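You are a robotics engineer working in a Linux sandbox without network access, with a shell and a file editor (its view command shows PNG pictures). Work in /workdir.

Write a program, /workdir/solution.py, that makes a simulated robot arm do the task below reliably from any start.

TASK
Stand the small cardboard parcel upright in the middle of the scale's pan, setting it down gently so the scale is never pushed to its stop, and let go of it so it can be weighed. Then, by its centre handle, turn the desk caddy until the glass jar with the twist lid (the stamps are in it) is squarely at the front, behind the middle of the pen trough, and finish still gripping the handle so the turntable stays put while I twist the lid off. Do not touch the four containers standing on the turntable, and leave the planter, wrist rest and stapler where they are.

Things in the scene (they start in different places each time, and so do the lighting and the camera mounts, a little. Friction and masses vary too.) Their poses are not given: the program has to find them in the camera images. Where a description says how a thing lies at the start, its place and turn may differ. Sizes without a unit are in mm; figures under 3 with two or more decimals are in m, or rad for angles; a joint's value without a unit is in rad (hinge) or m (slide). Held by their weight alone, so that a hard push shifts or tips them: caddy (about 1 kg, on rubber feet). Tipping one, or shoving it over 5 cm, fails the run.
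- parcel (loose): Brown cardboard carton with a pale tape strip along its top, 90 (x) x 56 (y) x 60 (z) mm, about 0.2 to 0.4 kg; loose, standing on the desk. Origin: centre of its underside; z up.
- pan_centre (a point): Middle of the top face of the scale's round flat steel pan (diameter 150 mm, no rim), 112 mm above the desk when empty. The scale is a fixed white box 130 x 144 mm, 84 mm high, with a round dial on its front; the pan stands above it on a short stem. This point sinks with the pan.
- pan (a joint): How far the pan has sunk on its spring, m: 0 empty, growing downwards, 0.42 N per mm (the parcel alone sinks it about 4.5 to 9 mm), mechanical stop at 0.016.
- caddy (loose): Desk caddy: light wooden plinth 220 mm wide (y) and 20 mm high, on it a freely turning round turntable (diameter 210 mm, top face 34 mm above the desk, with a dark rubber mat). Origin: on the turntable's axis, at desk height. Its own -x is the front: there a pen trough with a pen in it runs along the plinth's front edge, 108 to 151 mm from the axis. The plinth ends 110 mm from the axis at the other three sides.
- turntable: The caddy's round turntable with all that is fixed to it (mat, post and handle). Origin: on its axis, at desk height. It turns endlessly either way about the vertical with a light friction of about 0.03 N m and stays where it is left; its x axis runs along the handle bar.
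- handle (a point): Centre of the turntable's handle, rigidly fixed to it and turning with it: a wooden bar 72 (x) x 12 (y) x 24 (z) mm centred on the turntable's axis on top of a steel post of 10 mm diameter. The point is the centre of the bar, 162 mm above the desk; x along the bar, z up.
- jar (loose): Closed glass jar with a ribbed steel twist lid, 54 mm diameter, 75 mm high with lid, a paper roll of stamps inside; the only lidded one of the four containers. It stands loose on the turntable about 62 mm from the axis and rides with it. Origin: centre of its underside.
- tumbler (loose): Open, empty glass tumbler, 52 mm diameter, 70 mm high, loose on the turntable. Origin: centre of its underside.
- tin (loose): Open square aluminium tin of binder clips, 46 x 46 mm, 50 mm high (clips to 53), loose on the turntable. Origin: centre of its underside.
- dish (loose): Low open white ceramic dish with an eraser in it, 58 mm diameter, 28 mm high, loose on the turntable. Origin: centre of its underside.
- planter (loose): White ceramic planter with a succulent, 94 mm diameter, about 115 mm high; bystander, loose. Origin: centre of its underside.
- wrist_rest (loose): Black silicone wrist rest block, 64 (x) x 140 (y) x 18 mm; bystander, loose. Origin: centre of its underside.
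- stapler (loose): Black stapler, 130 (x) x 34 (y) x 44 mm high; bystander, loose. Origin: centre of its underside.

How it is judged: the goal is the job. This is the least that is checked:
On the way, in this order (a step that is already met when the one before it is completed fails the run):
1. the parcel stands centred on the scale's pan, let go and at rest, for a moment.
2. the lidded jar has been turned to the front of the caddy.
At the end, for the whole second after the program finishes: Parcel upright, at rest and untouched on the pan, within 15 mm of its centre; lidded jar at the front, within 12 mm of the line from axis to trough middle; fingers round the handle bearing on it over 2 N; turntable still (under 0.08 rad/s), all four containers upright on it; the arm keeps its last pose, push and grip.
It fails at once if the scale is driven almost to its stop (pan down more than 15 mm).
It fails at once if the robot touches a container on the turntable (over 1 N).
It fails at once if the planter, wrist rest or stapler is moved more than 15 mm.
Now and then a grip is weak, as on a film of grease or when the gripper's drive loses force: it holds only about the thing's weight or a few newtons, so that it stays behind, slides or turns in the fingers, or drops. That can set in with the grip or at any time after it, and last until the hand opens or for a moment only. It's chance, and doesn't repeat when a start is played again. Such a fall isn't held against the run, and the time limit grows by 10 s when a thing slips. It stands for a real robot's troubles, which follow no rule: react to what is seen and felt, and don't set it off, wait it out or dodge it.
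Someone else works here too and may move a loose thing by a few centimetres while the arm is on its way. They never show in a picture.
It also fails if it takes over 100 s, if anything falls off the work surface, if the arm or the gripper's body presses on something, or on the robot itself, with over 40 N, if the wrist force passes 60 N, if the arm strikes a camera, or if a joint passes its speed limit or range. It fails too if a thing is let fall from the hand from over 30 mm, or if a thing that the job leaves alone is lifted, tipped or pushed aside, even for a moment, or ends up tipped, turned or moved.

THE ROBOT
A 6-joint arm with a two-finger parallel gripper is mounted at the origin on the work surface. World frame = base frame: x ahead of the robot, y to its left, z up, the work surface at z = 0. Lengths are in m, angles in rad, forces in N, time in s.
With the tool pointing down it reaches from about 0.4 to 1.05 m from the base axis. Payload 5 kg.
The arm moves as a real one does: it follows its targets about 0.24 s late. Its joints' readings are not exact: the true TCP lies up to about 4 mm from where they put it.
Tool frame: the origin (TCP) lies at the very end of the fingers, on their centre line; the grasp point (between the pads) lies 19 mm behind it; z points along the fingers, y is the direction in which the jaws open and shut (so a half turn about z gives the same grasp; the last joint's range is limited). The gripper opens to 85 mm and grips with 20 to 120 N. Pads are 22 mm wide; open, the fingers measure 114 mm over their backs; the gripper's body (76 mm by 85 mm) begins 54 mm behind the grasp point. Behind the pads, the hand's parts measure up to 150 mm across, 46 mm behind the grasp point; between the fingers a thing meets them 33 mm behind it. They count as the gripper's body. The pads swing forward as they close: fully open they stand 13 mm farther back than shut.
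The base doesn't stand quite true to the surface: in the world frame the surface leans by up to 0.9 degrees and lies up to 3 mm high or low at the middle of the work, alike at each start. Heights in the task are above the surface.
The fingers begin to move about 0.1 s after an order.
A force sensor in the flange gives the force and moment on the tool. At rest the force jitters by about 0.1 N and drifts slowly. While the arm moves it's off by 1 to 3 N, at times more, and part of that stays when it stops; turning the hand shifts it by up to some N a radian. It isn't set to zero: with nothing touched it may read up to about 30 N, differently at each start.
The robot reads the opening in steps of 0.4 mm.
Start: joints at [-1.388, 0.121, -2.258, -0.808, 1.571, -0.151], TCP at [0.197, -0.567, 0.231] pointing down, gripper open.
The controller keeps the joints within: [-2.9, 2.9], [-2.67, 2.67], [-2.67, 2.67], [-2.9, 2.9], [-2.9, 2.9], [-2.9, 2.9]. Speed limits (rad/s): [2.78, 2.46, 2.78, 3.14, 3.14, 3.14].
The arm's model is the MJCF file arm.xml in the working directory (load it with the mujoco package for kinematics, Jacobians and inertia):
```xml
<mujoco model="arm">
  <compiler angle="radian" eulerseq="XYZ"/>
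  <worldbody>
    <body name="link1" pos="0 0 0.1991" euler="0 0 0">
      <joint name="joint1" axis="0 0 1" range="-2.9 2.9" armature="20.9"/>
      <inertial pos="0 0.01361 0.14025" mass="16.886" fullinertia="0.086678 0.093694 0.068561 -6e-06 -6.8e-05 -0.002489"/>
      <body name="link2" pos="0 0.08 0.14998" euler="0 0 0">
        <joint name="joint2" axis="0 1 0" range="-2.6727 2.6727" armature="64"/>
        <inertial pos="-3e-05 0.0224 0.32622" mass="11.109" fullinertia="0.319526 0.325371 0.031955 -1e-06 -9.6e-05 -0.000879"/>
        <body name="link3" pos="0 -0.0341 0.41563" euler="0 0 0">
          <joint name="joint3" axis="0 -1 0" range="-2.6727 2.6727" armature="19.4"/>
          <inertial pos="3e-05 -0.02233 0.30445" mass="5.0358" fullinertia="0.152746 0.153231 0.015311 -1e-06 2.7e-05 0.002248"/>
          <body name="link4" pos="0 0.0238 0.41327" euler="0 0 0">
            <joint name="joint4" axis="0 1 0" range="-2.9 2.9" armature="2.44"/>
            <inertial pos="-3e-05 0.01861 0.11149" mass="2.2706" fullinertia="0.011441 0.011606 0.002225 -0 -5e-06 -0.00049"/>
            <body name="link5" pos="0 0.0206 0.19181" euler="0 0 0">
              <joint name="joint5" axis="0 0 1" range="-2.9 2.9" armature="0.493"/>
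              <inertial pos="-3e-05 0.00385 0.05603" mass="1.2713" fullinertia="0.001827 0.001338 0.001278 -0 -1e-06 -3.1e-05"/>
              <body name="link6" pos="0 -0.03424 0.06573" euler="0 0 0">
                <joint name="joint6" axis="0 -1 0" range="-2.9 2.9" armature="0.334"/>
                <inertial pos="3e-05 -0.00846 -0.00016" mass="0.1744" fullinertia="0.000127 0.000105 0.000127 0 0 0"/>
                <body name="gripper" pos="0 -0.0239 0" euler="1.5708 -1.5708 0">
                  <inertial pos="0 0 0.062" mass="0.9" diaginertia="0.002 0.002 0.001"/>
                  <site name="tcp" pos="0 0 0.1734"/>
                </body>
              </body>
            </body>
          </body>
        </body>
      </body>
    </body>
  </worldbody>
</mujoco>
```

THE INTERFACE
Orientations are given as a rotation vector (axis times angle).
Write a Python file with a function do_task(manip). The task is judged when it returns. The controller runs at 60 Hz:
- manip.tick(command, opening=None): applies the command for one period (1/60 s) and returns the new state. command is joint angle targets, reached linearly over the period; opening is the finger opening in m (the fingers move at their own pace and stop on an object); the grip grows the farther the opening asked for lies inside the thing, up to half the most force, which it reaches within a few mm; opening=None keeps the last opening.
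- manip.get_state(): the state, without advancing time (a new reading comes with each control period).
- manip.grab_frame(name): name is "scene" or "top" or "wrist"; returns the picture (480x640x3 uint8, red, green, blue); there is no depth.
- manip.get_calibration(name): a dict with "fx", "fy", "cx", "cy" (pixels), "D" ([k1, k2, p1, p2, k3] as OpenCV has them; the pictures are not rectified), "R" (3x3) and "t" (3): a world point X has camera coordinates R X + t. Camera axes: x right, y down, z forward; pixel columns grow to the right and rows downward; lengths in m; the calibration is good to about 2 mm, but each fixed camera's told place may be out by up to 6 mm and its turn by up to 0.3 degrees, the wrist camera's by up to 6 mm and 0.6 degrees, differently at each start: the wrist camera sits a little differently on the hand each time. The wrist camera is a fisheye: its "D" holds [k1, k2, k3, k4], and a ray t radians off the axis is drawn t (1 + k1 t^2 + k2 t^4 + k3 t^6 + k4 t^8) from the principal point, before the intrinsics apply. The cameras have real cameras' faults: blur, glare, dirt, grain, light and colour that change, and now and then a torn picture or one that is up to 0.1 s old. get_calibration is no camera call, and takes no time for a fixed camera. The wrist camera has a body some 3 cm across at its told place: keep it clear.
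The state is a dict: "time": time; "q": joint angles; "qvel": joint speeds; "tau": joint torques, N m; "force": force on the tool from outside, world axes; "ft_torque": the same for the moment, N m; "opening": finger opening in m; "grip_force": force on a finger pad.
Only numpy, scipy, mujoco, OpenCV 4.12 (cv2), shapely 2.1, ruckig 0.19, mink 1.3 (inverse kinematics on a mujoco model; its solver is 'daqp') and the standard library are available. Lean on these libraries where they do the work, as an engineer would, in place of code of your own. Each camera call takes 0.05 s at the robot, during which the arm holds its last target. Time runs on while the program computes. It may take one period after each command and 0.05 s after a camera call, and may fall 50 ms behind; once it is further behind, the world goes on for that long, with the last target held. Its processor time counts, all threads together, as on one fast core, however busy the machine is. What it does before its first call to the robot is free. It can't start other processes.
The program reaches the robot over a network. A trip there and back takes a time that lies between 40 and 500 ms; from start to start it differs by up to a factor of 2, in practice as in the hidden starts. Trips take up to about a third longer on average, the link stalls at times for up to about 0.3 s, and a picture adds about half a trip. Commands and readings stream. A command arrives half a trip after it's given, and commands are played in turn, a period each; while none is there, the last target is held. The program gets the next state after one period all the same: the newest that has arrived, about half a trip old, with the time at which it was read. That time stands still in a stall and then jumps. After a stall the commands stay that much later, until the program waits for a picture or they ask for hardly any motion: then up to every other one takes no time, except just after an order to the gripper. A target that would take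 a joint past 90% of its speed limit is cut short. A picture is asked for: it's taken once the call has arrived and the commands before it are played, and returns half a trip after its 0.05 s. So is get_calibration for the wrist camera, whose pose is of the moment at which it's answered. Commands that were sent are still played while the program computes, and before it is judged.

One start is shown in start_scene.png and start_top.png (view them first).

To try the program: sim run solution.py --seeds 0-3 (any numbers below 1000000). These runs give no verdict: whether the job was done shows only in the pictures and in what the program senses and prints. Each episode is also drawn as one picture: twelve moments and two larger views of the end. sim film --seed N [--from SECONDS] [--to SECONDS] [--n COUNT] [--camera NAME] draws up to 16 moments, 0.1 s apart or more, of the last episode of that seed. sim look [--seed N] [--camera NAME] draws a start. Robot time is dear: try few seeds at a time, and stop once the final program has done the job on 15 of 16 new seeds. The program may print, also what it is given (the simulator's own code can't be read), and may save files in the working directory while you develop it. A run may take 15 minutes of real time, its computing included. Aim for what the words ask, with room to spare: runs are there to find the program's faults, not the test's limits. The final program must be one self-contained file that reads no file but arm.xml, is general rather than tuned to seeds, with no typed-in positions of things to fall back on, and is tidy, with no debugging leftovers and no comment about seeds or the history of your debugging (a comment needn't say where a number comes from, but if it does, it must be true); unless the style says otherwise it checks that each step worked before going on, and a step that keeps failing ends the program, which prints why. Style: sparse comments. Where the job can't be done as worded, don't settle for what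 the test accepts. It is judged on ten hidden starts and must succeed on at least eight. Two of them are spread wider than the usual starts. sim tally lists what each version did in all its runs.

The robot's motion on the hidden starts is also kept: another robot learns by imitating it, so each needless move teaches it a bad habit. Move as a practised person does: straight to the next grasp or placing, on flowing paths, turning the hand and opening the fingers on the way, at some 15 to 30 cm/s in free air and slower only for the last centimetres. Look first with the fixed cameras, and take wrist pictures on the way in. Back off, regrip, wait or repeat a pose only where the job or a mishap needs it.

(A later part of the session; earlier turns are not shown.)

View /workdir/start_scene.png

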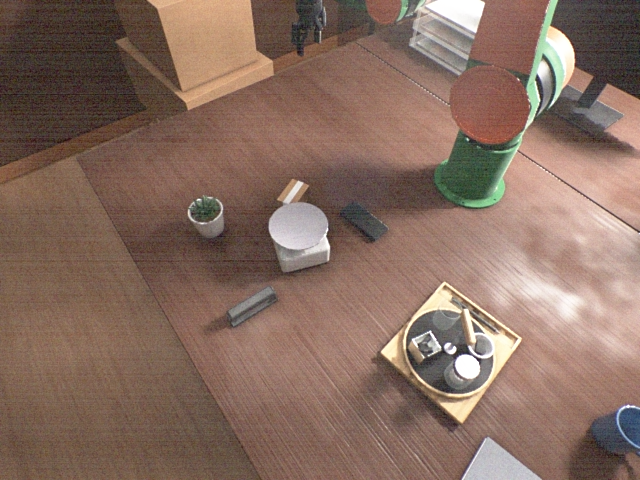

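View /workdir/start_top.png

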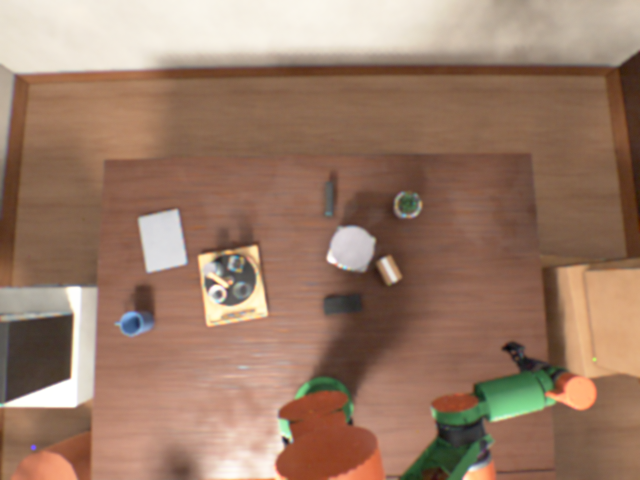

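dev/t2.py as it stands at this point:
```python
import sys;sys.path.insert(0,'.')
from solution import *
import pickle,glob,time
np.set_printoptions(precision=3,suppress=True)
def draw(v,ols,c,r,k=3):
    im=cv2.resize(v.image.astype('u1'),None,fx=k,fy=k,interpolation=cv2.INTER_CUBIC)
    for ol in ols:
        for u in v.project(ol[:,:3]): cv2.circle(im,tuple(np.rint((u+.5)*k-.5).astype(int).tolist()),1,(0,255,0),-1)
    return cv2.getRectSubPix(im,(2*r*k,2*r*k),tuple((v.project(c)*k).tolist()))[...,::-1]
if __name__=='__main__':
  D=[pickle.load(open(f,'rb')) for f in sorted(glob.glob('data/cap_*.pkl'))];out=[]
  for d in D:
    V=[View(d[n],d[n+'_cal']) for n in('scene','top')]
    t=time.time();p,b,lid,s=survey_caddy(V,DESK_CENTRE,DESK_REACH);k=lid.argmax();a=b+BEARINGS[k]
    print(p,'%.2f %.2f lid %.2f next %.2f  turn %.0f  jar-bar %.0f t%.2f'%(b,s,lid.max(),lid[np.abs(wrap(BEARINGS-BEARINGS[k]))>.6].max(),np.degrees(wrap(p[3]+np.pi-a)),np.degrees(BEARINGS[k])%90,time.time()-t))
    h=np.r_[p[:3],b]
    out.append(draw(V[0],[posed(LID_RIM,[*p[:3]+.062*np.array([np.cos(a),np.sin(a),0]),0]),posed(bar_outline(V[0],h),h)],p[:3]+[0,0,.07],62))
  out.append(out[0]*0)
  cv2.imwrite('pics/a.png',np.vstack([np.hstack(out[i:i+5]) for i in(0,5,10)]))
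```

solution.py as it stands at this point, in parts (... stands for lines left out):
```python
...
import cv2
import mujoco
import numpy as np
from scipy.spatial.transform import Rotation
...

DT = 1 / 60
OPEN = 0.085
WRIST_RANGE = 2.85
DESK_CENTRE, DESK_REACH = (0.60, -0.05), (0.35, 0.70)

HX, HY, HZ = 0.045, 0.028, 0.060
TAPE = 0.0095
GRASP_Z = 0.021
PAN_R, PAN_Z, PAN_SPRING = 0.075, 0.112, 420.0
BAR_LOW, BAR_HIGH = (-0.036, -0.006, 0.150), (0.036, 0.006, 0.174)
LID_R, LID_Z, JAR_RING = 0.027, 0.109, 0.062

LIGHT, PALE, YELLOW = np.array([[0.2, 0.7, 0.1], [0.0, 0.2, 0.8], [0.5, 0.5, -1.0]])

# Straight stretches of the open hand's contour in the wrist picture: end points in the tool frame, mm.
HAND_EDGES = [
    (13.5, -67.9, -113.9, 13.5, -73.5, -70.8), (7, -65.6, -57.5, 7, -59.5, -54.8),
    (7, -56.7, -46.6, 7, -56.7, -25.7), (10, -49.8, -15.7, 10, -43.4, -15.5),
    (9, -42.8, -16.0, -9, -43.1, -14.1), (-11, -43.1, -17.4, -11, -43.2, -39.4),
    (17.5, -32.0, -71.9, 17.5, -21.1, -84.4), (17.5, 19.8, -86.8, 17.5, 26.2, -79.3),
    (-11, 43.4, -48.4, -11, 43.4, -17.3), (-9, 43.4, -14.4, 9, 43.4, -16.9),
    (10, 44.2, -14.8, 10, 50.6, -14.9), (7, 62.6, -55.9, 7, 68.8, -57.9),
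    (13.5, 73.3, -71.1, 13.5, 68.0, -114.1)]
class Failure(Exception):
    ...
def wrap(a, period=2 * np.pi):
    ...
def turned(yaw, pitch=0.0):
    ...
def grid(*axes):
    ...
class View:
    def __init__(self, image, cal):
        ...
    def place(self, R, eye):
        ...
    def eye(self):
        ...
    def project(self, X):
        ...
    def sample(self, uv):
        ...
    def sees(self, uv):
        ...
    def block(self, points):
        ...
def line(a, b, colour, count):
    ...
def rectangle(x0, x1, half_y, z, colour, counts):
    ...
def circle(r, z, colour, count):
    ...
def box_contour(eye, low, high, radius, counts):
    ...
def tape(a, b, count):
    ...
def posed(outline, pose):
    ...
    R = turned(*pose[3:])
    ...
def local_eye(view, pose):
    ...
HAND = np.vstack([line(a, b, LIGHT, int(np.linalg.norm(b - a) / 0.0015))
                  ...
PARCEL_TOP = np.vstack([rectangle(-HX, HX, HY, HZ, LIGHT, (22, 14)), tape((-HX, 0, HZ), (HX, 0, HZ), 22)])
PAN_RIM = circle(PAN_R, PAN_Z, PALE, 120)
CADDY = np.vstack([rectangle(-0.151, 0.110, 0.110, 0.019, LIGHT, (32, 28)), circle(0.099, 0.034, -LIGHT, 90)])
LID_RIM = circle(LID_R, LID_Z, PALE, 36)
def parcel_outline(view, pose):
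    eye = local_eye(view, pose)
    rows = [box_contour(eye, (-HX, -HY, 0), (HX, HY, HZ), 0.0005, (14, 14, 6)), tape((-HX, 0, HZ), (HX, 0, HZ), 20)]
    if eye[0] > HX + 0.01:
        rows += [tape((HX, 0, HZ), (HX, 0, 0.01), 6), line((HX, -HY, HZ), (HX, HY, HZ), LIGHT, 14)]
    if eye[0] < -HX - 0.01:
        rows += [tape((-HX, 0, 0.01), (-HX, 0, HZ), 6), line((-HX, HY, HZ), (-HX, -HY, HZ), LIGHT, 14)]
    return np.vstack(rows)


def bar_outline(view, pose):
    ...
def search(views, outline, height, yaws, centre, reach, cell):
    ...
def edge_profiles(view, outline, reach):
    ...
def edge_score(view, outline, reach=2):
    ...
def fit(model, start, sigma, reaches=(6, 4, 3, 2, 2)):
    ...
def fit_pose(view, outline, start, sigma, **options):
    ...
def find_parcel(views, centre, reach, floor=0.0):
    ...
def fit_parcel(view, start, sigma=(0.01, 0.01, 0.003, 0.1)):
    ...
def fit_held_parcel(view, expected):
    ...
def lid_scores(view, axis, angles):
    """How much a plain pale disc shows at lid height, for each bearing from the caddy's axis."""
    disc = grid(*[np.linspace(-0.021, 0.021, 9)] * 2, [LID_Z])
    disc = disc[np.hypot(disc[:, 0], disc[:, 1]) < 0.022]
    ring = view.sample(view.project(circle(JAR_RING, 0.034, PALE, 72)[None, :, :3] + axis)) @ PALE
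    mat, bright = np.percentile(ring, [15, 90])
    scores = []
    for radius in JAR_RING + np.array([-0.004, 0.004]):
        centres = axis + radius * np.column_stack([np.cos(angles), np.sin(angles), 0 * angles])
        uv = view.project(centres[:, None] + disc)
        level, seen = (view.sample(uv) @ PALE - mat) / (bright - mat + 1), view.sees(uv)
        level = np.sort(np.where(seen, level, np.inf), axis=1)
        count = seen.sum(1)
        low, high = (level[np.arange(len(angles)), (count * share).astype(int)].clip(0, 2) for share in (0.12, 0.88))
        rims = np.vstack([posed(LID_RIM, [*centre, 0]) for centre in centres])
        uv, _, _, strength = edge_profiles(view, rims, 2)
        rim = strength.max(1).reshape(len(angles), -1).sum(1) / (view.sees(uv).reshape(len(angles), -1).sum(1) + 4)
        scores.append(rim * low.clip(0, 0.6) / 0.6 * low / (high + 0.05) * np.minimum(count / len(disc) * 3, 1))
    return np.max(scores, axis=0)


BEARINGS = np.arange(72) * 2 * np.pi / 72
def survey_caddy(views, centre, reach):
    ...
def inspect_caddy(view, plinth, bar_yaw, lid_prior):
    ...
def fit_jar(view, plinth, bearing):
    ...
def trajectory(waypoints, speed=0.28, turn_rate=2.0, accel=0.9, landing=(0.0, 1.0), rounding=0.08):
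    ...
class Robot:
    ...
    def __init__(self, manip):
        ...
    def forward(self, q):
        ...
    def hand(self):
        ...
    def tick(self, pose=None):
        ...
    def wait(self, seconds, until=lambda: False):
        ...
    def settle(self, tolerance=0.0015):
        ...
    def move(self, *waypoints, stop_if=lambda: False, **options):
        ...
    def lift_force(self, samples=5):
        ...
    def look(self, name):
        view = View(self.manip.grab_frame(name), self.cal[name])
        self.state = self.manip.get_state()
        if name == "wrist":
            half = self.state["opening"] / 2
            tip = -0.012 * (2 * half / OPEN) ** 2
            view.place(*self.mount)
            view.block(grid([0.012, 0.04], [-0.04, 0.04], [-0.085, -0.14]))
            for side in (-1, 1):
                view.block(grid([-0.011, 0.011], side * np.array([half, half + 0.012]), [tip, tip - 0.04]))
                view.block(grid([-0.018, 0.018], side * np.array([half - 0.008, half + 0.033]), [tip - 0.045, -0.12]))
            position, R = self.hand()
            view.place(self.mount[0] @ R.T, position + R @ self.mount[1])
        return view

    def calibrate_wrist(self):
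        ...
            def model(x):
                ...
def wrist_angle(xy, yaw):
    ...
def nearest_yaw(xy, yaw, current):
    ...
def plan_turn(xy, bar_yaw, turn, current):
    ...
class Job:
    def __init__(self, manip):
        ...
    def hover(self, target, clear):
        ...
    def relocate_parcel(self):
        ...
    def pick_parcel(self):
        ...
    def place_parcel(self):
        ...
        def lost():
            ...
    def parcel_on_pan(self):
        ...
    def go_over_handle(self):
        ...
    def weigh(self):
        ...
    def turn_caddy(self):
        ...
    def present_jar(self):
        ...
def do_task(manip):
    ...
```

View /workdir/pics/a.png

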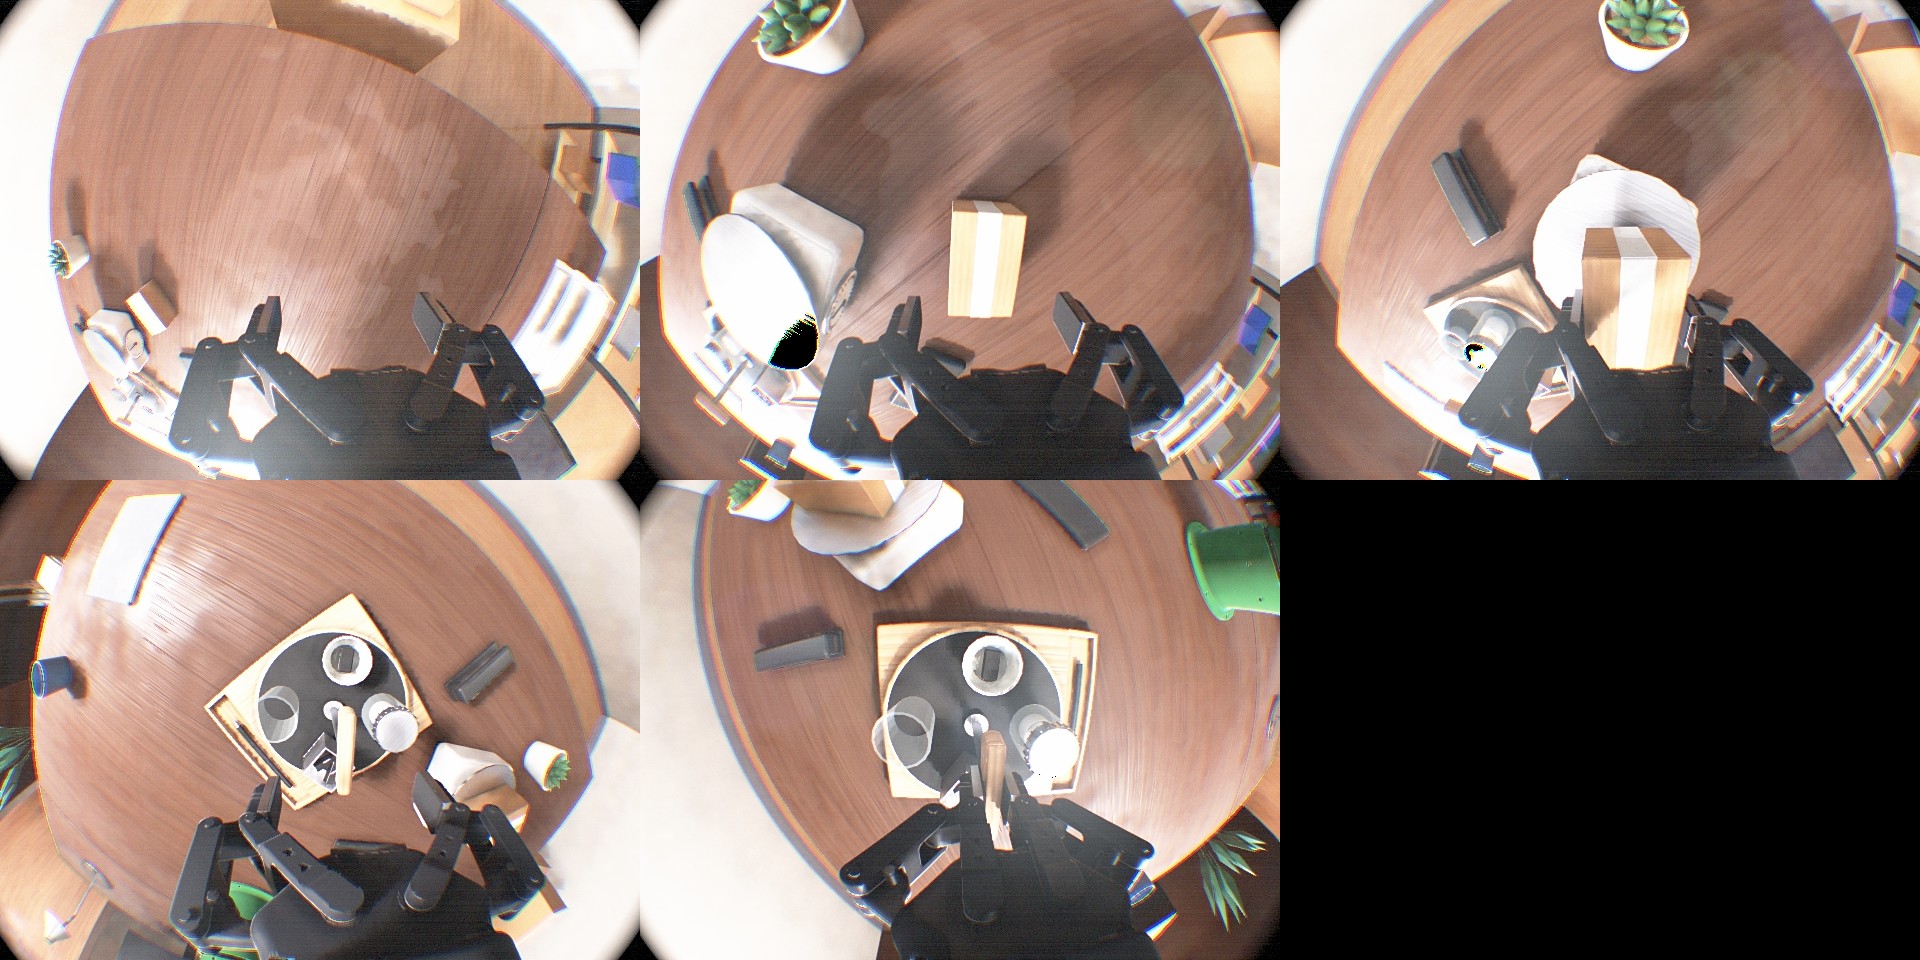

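```bash
cd /workdir; cat > dev/rp.py <<'E'
import sys;sys.path.insert(0,'.');sys.path.insert(0,'dev')
from solution import *
from t2 import draw
import pickle,glob,io,contextlib
np.set_printoptions(precision=4,suppress=True,linewidth=200,legacy='1.25')
class Fake:
    def __init__(s,d): s.d=d;s.p=[p for p in d['pics'] if p['name']=='wrist'][0]
    def get_state(s): return s.p['state']
    def get_calibration(s,n): return s.d['cal'][n][0]
    def grab_frame(s,n): return s.p['img']
def load(f):
    d=pickle.load(open(f,'rb'));m=Fake(d);r=Robot(m)
    with contextlib.redirect_stdout(io.StringIO()): r.calibrate_wrist()
    def each():
        for p in d['pics']:
            m.p=p;v=r.look(p['name']);h,R=r.hand();yield p,v,h,np.arctan2(R[1,0],R[0,0])
    return r,each
def tile(o,n,f):
    while len(o)%n:o.append(o[0]*0)
    cv2.imwrite(f,np.vstack([np.hstack(o[i:i+n]) for i in range(0,len(o),n)]))
E
cat > dev/t3.py <<'E'
from rp import *
o=[]
for f in sorted(glob.glob(sys.argv[1])):
  r,each=load(f)
  for p,v,h,yaw in each():
    if p['name']=='wrist' and .05<p['state']['opening']<.058 and h[2]>.15:
      e=np.r_[h-[0,0,GRASP_Z],yaw];held,s=fit_held_parcel(v,e);print(f,held[:3]-h,held[3:]-[yaw,0],s)
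      o.append(draw(v,[posed(parcel_outline(v,held),held)],h+[0,0,.02],100))
tile(o,3,'pics/a.png')
E
python dev/t3.py 'data/[ac][_o]*'
```

View /workdir/pics/a.png

```text
data/a_1799218548194.pkl [-0.0051  0.0037 -0.0325] [-0.0016 -0.004 ] 0.5980392156862745
data/a_1799218549530.pkl [-0.     -0.0004 -0.02  ] [0.0011 0.0201] 0.5865384615384616
data/a_1799218626294.pkl [ 0.0005  0.0027 -0.0316] [0.0019 0.0101] 0.6574074074074074
data/col_1799217940668.pkl [ 0.0003 -0.0024 -0.0337] [-0.0047 -0.007 ] 0.5752212389380531
data/col_1799217942296.pkl [ 0.001   0.0044 -0.0215] [-0.0028  0.2907] 0.5428571428571428
```

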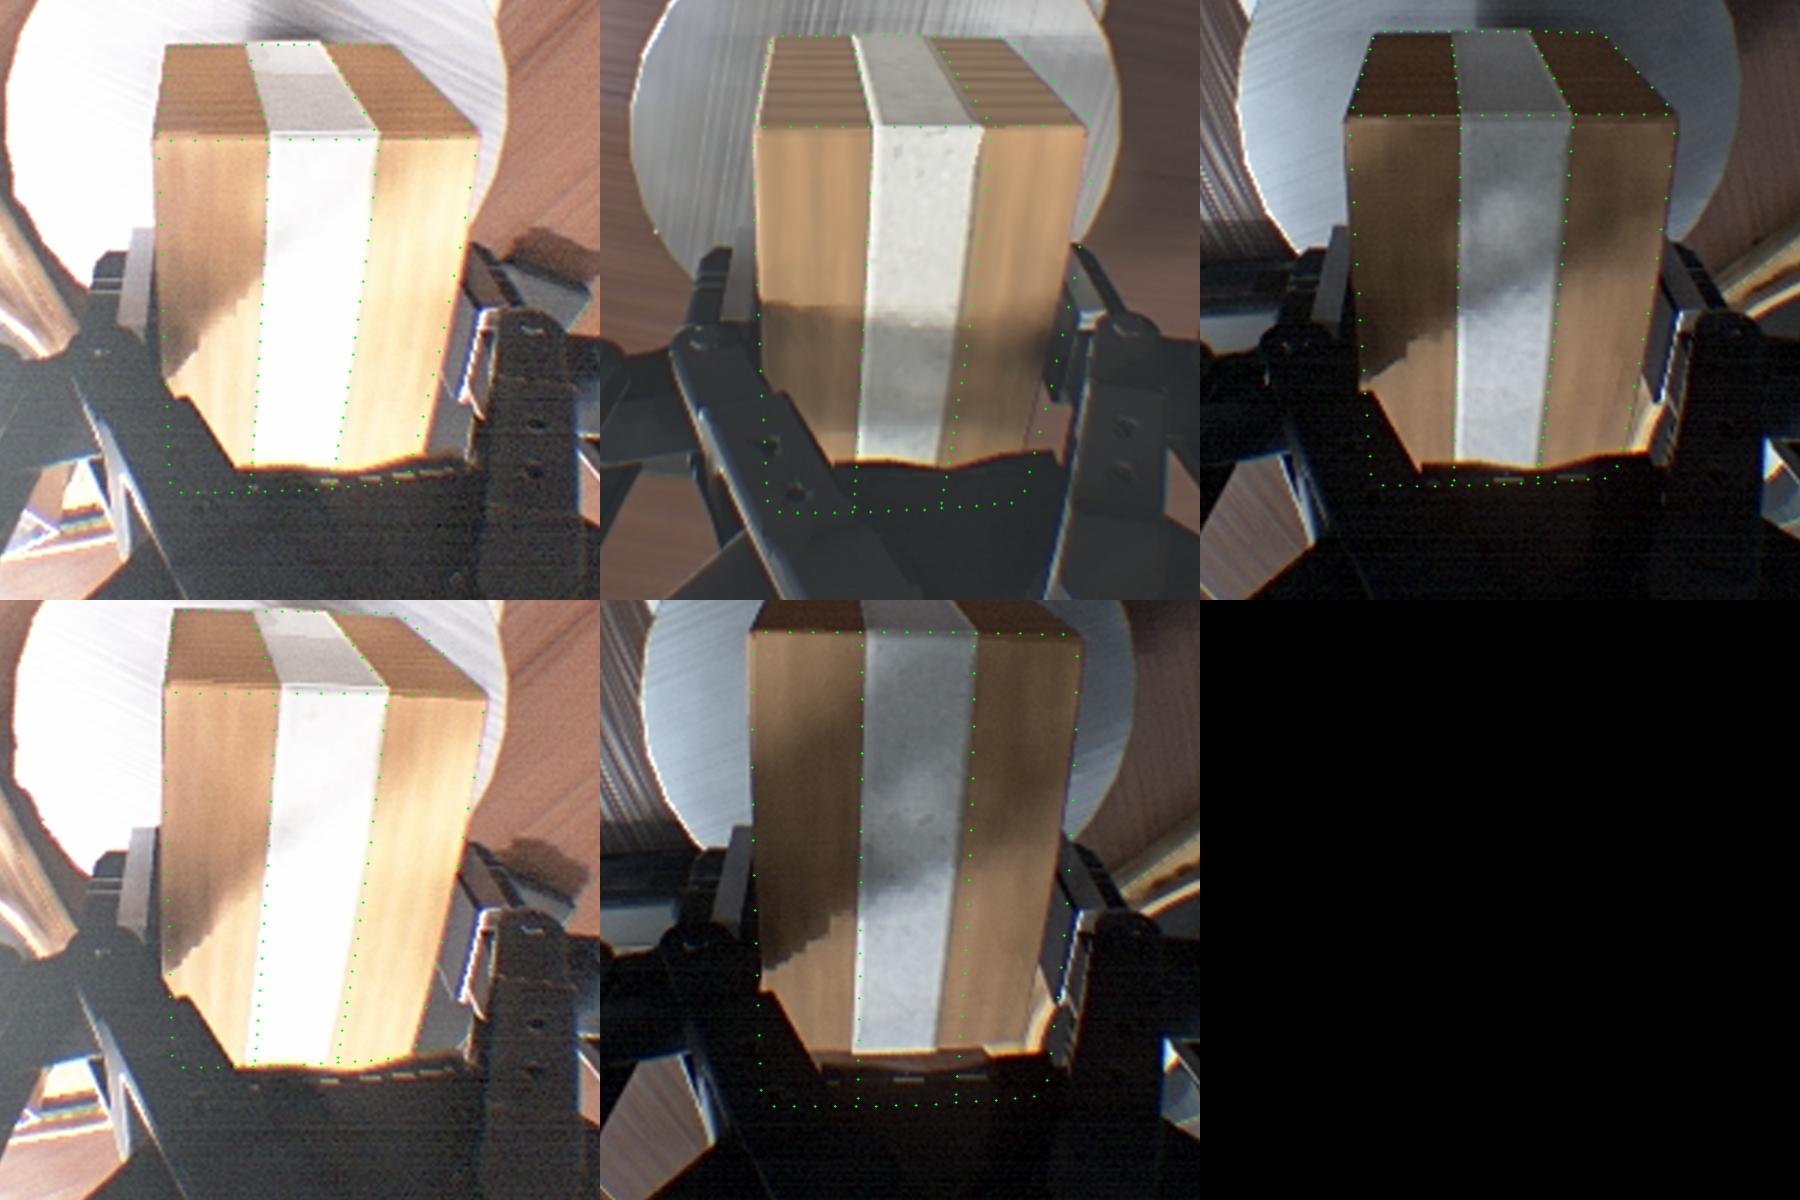

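```bash
cd /workdir; cat > dev/t4.py <<'E'
from rp import *
import solution as S
o=[]
for f in sorted(glob.glob(sys.argv[1])):
  r,each=load(f)
  for p,v,h,yaw in each():
    if p['name']!='wrist': continue
    def model(x):
        S.TAPE=x[5];return v,posed(parcel_outline(v,st),x[:5])
    if .07<h[2]<.11:
      st=np.r_[find_parcel([v],h[:2],(.07,.07))[0],0]
      x,s=fit(model,np.r_[st,.009],(.01,.01,.005,.1,.01,.002));print('hover',f,x,s)
    elif .05<p['state']['opening']<.058 and h[2]>.15:
      v.blocked[362:]=1
      for z in(.02,.025,.03):
        best=[]
        for a in np.arange(-.01,.011,.004):
          st=np.r_[h-[0,0,z]+a*turned(yaw)[:,0],yaw,0]
          best.append(fit(model,np.r_[st,.009],(.004,.004,.004,.02,.02,.002),(8,6,4,3,2,2)))
        x,s=max(best,key=lambda b:b[1]);print('  held',(x[:3]-h)@turned(yaw),x[3]-yaw,x[4:],s)
      o.append(draw(v,[model(x)[1]],h+[0,0,.02],100))
    elif h[1]>.05 and h[2]>.18:
      pl,b,lid,_=survey_caddy([v],h[:2],(.05,.05));a=b+BEARINGS[lid.argmax()]
      x,s=fit(lambda x:(v,posed(circle(x[2],LID_Z,PALE,60),[x[0],x[1],pl[2],0])),[*(pl[:3]+turned(a)[:,0]*.062)[:2],.025],(.005,.005,.003));print('    lid',np.linalg.norm(x[:2]-pl[:2]),x[2],s,lid.max())
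tile(o,3,'pics/a.png')
E
python dev/t4.py 'data/[ac][_o]*'
```

View /workdir/pics/a.png

```text
hover data/a_1799218548194.pkl [ 0.48   -0.2911 -0.0028  2.3917 -0.0009  0.0091] 0.8168316831683168
  held [-0.0046  0.0005 -0.0253] -0.005843822826754552 [0.0127 0.009 ] 0.6274509803921569
  held [-0.0044  0.0002 -0.0273] -0.005991622961491139 [0.0005 0.0091] 0.6862745098039216
  held [-0.0049 -0.0001 -0.0291] -0.0031898955669397155 [-0.0035  0.0091] 0.696078431372549
    lid 0.06409089726631467 0.023616740747298755 0.9833333333333333 0.4400222393873287
hover data/a_1799218549530.pkl [ 0.4709 -0.5241 -0.0061  0.1583  0.0001  0.0087] 0.9257425742574258
  held [-0.0012  0.0002 -0.0239] 0.00030770033668714447 [0.0123 0.0085] 0.7549019607843137
  held [-0.001   0.     -0.0249] 0.0023170712088302903 [0.0059 0.0086] 0.7647058823529411
  held [-0.0014 -0.0001 -0.0263] 0.003952862122407003 [0.0043 0.0086] 0.75
    lid 0.06153781332717794 0.02397963242885986 1.0 0.3691575549957403
hover data/a_1799218626294.pkl [ 0.4242 -0.3266 -0.0027  1.2131 -0.0012  0.0087] 0.900990099009901
hover data/a_1799218626294.pkl [ 0.4241 -0.3261 -0.0034  1.2114 -0.0019  0.0087] 0.8861386138613861
hover data/a_1799218626294.pkl [ 0.4237 -0.3259 -0.0035  1.2101 -0.0021  0.0086] 0.8663366336633663
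  held [ 0.0001  0.0009 -0.023 ] 0.0004503543114540154 [0.0144 0.0085] 0.47115384615384615
  held [-0.0016  0.0002 -0.0289] -4.733263209200089e-05 [0.0089 0.009 ] 0.6296296296296297
  held [-0.0028 -0.0004 -0.0319] 0.0016179703384753275 [0.0089 0.0094] 0.6851851851851852
    lid 0.05642500604386902 0.023938251250116564 1.0 0.45005676194117633
hover data/col_1799217889941.pkl [ 0.4699 -0.5229 -0.0086  0.157   0.0008  0.0086] 0.9356435643564357
hover data/col_1799217940668.pkl [ 0.4782 -0.2895 -0.0047  2.3916 -0.003   0.009 ] 0.8564356435643564
  held [ 0.0074  0.0011 -0.0197] -0.006181738742955578 [0.     0.0081] 0.39090909090909093
  held [ 0.0019 -0.0007 -0.031 ] -0.02179000892063987 [0.0033 0.009 ] 0.6
  held [ 0.0017 -0.0009 -0.0325] -0.020065627863739 [0.0006 0.0091] 0.6636363636363637
    lid 0.06460685132268537 0.02512725826568455 0.7333333333333333 0.43359730617595627
    lid 0.06380925888271913 0.023919575508047138 0.9833333333333333 0.4796693589998861
    lid 0.06366303702936016 0.024102332797870173 0.8666666666666667 0.43965336637565783
hover data/col_1799217942296.pkl [ 0.4226 -0.3251 -0.0049  1.2127 -0.0014  0.0086] 0.900990099009901
  held [ 0.0137  0.0013 -0.0216] -0.01122952155372925 [0.0085 0.0081] 0.3728813559322034
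  held [ 0.011   0.0004 -0.0298] -0.011335806068410337 [0.0118 0.0086] 0.5819672131147541
  held [ 0.0108  0.     -0.032 ] -0.012405406876234704 [0.011  0.0089] 0.6475409836065574
    lid 0.05729171692727178 0.02385799131054442 0.9565217391304348 0.43426245564423144
    lid 0.057395978660781416 0.02397279321236354 1.0 0.6141388251714098
    lid 0.05711118507725512 0.02374187193025372 0.9782608695652174 0.42936473259110003
```

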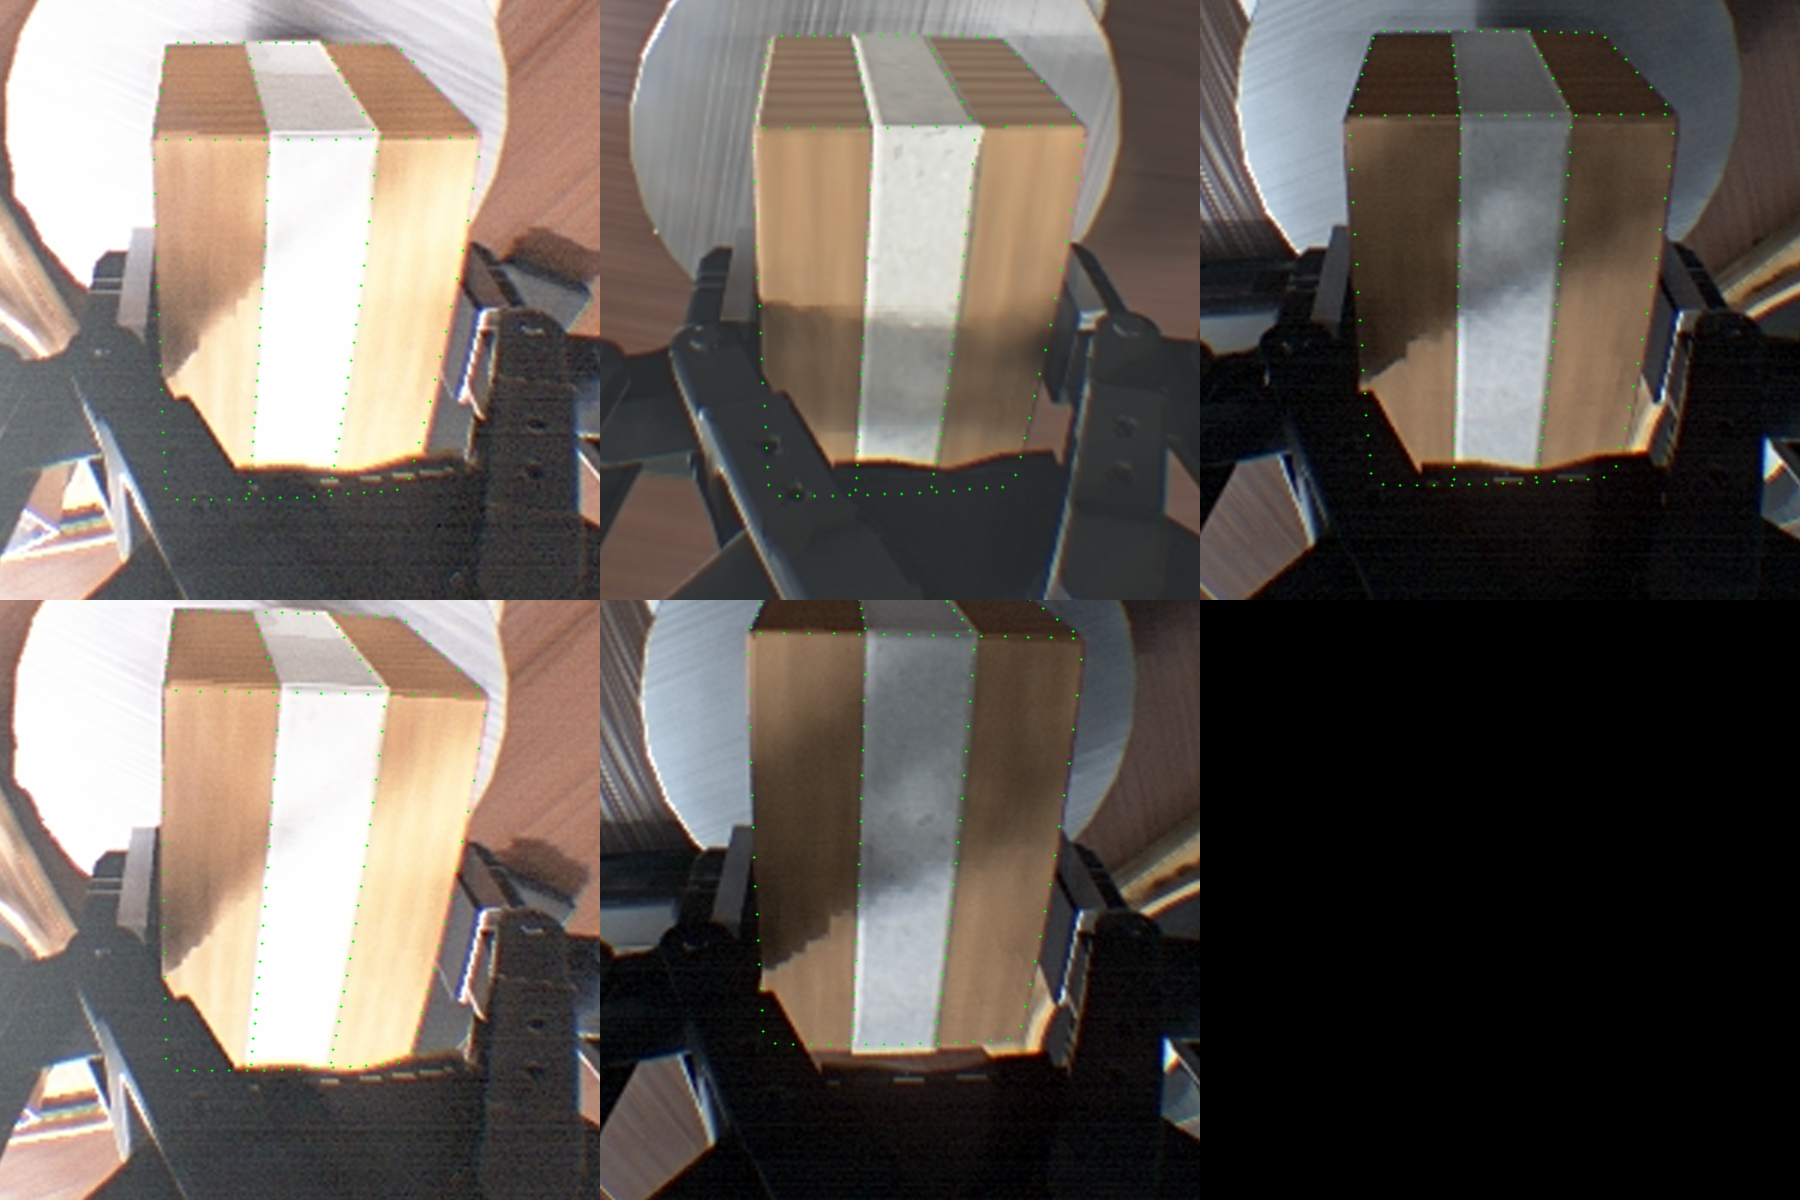

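```bash
cd /workdir; python - <<'E'
s=open('solution.py').read()
s=s.replace("TAPE = 0.0095","TAPE, BEVEL = 0.0086, 0.0015").replace("(HX, HY, HZ), 0.0005,","(HX, HY, HZ), BEVEL,").replace("LID_R, LID_Z, JAR_RING = 0.027,","LID_R, LID_Z, JAR_RING = 0.024,")
s=s.replace("view.block(grid([0.012, 0.04], [-0.04, 0.04], [-0.085, -0.14]))","view.block(grid([0.0, 0.04], [-0.04, 0.04], [-0.075, -0.14]))")
s=s.replace("np.linspace(-0.021, 0.021, 9)","np.linspace(-0.018, 0.018, 9)").replace("disc[:, 1]) < 0.022","disc[:, 1]) < 0.019")
open('solution.py','w').write(s)
E
cat > dev/t4.py <<'E'
from rp import *
import solution as S
o=[]
for f in sorted(glob.glob(sys.argv[1])):
  r,each=load(f)
  for p,v,h,yaw in each():
    if p['name']!='wrist': continue
    def model(x): return v,posed(parcel_outline(v,st),x[:5])
    for S.BEVEL in(.0005,.002,.0035):
     if .07<h[2]<.11:
      st=np.r_[find_parcel([v],h[:2],(.07,.07))[0],0]
      x,s=fit(model,st,(.01,.01,.01,.1,.001),(6,4,3,2,2,2));print('hover',f,S.BEVEL,x,s)
     elif .05<p['state']['opening']<.058 and h[2]>.15:
      for z in(.022,.033):
        best=[]
        for a in np.arange(-.01,.011,.004):
          st=np.r_[h-[0,0,z]+a*turned(yaw)[:,0],yaw,0]
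          best.append(fit(model,st,(.01,.01,.01,.02,.002),(8,8,6,4,3,2,2)))
        x,s=max(best,key=lambda b:b[1]);print('  held',S.BEVEL,(x[:3]-h)@turned(yaw),x[4:],s)
      if S.BEVEL==.002:
        v.image[v.blocked>0]*=[1,.5,1];o.append(draw(v,[model(x)[1]],h+[0,0,.02],100))
tile(o,3,'pics/a.png')
E
python dev/t4.py 'data/[ac][_o]*[46].pkl';python dev/t4.py 'data/a_*'
```

View /workdir/pics/a.png

```text
hover data/a_1799218548194.pkl 0.0005 [ 0.4801 -0.2911 -0.0028  2.3937 -0.    ] 0.86875
hover data/a_1799218548194.pkl 0.002 [ 0.4803 -0.2913 -0.0015  2.3939  0.    ] 0.8765432098765432
hover data/a_1799218548194.pkl 0.0035 [ 0.4806 -0.2915 -0.0003  2.3944  0.    ] 0.845679012345679
  held 0.0005 [-0.0048  0.0004 -0.0283] [0.] 0.6020408163265306
  held 0.0005 [-0.0053  0.0002 -0.0296] [-0.] 0.5612244897959183
  held 0.002 [-0.0034  0.0009 -0.025 ] [0.] 0.5979381443298969
  held 0.002 [-0.0041  0.0005 -0.0266] [-0.0001] 0.6632653061224489
  held 0.0035 [-0.0028  0.0009 -0.0235] [-0.] 0.6082474226804123
  held 0.0035 [-0.003   0.0008 -0.0243] [-0.0001] 0.6597938144329897
hover data/a_1799218626294.pkl 0.0005 [ 0.4221 -0.3322 -0.0034  1.2129 -0.    ] 0.49504950495049505
hover data/a_1799218626294.pkl 0.002 [ 0.4221 -0.3323 -0.0022  1.213   0.    ] 0.504950495049505
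hover data/a_1799218626294.pkl 0.0035 [ 0.4221 -0.3325 -0.001   1.2123  0.    ] 0.5148514851485149
hover data/a_1799218626294.pkl 0.0005 [ 0.4241 -0.3261 -0.0042  1.2119 -0.    ] 0.88125
hover data/a_1799218626294.pkl 0.002 [ 0.424  -0.3264 -0.0032  1.2125 -0.    ] 0.8950617283950617
hover data/a_1799218626294.pkl 0.0035 [ 0.4239 -0.3267 -0.0019  1.2131  0.    ] 0.8902439024390244
hover data/a_1799218626294.pkl 0.0005 [ 0.4237 -0.3259 -0.0042  1.21   -0.    ] 0.8625
hover data/a_1799218626294.pkl 0.002 [ 0.4236 -0.3261 -0.0031  1.2098 -0.    ] 0.85625
hover data/a_1799218626294.pkl 0.0035 [ 0.4236 -0.3264 -0.002   1.2101  0.    ] 0.8580246913580247
  held 0.0005 [-0.0011  0.0006 -0.0286] [0.0001] 0.49019607843137253
  held 0.0005 [-0.0014  0.0005 -0.03  ] [0.0001] 0.4803921568627451
  held 0.002 [-0.0002  0.0006 -0.0267] [0.0001] 0.5392156862745098
  held 0.002 [-0.001   0.0001 -0.029 ] [0.] 0.6372549019607843
  held 0.0035 [ 0.0005  0.0007 -0.025 ] [0.0001] 0.53
  held 0.0035 [-0.0002  0.0002 -0.0272] [-0.] 0.65
hover data/col_1799217942296.pkl 0.0005 [ 0.4226 -0.3251 -0.0053  1.2129 -0.    ] 0.8960396039603961
hover data/col_1799217942296.pkl 0.002 [ 0.4226 -0.3254 -0.0038  1.2125 -0.    ] 0.905940594059406
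hover data/col_1799217942296.pkl 0.0035 [ 0.4226 -0.3257 -0.0023  1.2123  0.    ] 0.905940594059406
  held 0.0005 [ 0.0121  0.0002 -0.031 ] [0.0001] 0.4915254237288136
  held 0.0005 [ 0.0112  0.     -0.032 ] [0.0001] 0.5555555555555556
  held 0.002 [ 0.0123  0.0003 -0.0299] [0.0001] 0.5726495726495726
  held 0.002 [ 0.0116  0.0001 -0.0308] [0.] 0.6410256410256411
  held 0.0035 [ 0.0127  0.0003 -0.0287] [0.] 0.5862068965517241
  held 0.0035 [ 0.0126  0.0002 -0.0293] [0.] 0.5811965811965812
hover data/a_1799218548194.pkl 0.0005 [ 0.4801 -0.2911 -0.0028  2.3937 -0.    ] 0.86875
hover data/a_1799218548194.pkl 0.002 [ 0.4803 -0.2913 -0.0015  2.3939  0.    ] 0.8765432098765432
hover data/a_1799218548194.pkl 0.0035 [ 0.4806 -0.2915 -0.0003  2.3944  0.    ] 0.845679012345679
  held 0.0005 [-0.0048  0.0004 -0.0283] [0.] 0.6020408163265306
  held 0.0005 [-0.0053  0.0002 -0.0296] [-0.] 0.5612244897959183
  held 0.002 [-0.0034  0.0009 -0.025 ] [0.] 0.5979381443298969
  held 0.002 [-0.0041  0.0005 -0.0266] [-0.0001] 0.6632653061224489
  held 0.0035 [-0.0028  0.0009 -0.0235] [-0.] 0.6082474226804123
  held 0.0035 [-0.003   0.0008 -0.0243] [-0.0001] 0.6597938144329897
hover data/a_1799218549530.pkl 0.0005 [ 0.4796 -0.5225 -0.0053  0.1535  0.    ] 0.6149425287356322
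hover data/a_1799218549530.pkl 0.002 [ 0.4799 -0.5221 -0.0034  0.1517  0.    ] 0.6091954022988506
hover data/a_1799218549530.pkl 0.0035 [ 0.4801 -0.5217 -0.0017  0.1522  0.    ] 0.5988372093023255
  held 0.0005 [-0.0008 -0.0001 -0.0253] [0.0001] 0.6836734693877551
  held 0.0005 [-0.0012 -0.0001 -0.0264] [0.0001] 0.7142857142857143
  held 0.002 [-0.0005  0.0001 -0.0246] [0.0001] 0.7653061224489796
  held 0.002 [-0.0007  0.     -0.0251] [0.0001] 0.7653061224489796
  held 0.0035 [ 0.0002  0.0003 -0.0232] [0.] 0.7551020408163265
  held 0.0035 [-0.0002  0.0001 -0.0241] [0.] 0.7448979591836735
hover data/a_1799218626294.pkl 0.0005 [ 0.4221 -0.3322 -0.0034  1.2129 -0.    ] 0.49504950495049505
hover data/a_1799218626294.pkl 0.002 [ 0.4221 -0.3323 -0.0022  1.213   0.    ] 0.504950495049505
hover data/a_1799218626294.pkl 0.0035 [ 0.4221 -0.3325 -0.001   1.2123  0.    ] 0.5148514851485149
hover data/a_1799218626294.pkl 0.0005 [ 0.4241 -0.3261 -0.0042  1.2119 -0.    ] 0.88125
hover data/a_1799218626294.pkl 0.002 [ 0.424  -0.3264 -0.0032  1.2125 -0.    ] 0.8950617283950617
hover data/a_1799218626294.pkl 0.0035 [ 0.4239 -0.3267 -0.0019  1.2131  0.    ] 0.8902439024390244
hover data/a_1799218626294.pkl 0.0005 [ 0.4237 -0.3259 -0.0042  1.21   -0.    ] 0.8625
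hover data/a_1799218626294.pkl 0.002 [ 0.4236 -0.3261 -0.0031  1.2098 -0.    ] 0.85625
hover data/a_1799218626294.pkl 0.0035 [ 0.4236 -0.3264 -0.002   1.2101  0.    ] 0.8580246913580247
  held 0.0005 [-0.0011  0.0006 -0.0286] [0.0001] 0.49019607843137253
  held 0.0005 [-0.0014  0.0005 -0.03  ] [0.0001] 0.4803921568627451
  held 0.002 [-0.0002  0.0006 -0.0267] [0.0001] 0.5392156862745098
  held 0.002 [-0.001   0.0001 -0.029 ] [0.] 0.6372549019607843
  held 0.0035 [ 0.0005  0.0007 -0.025 ] [0.0001] 0.53
  held 0.0035 [-0.0002  0.0002 -0.0272] [-0.] 0.65
```

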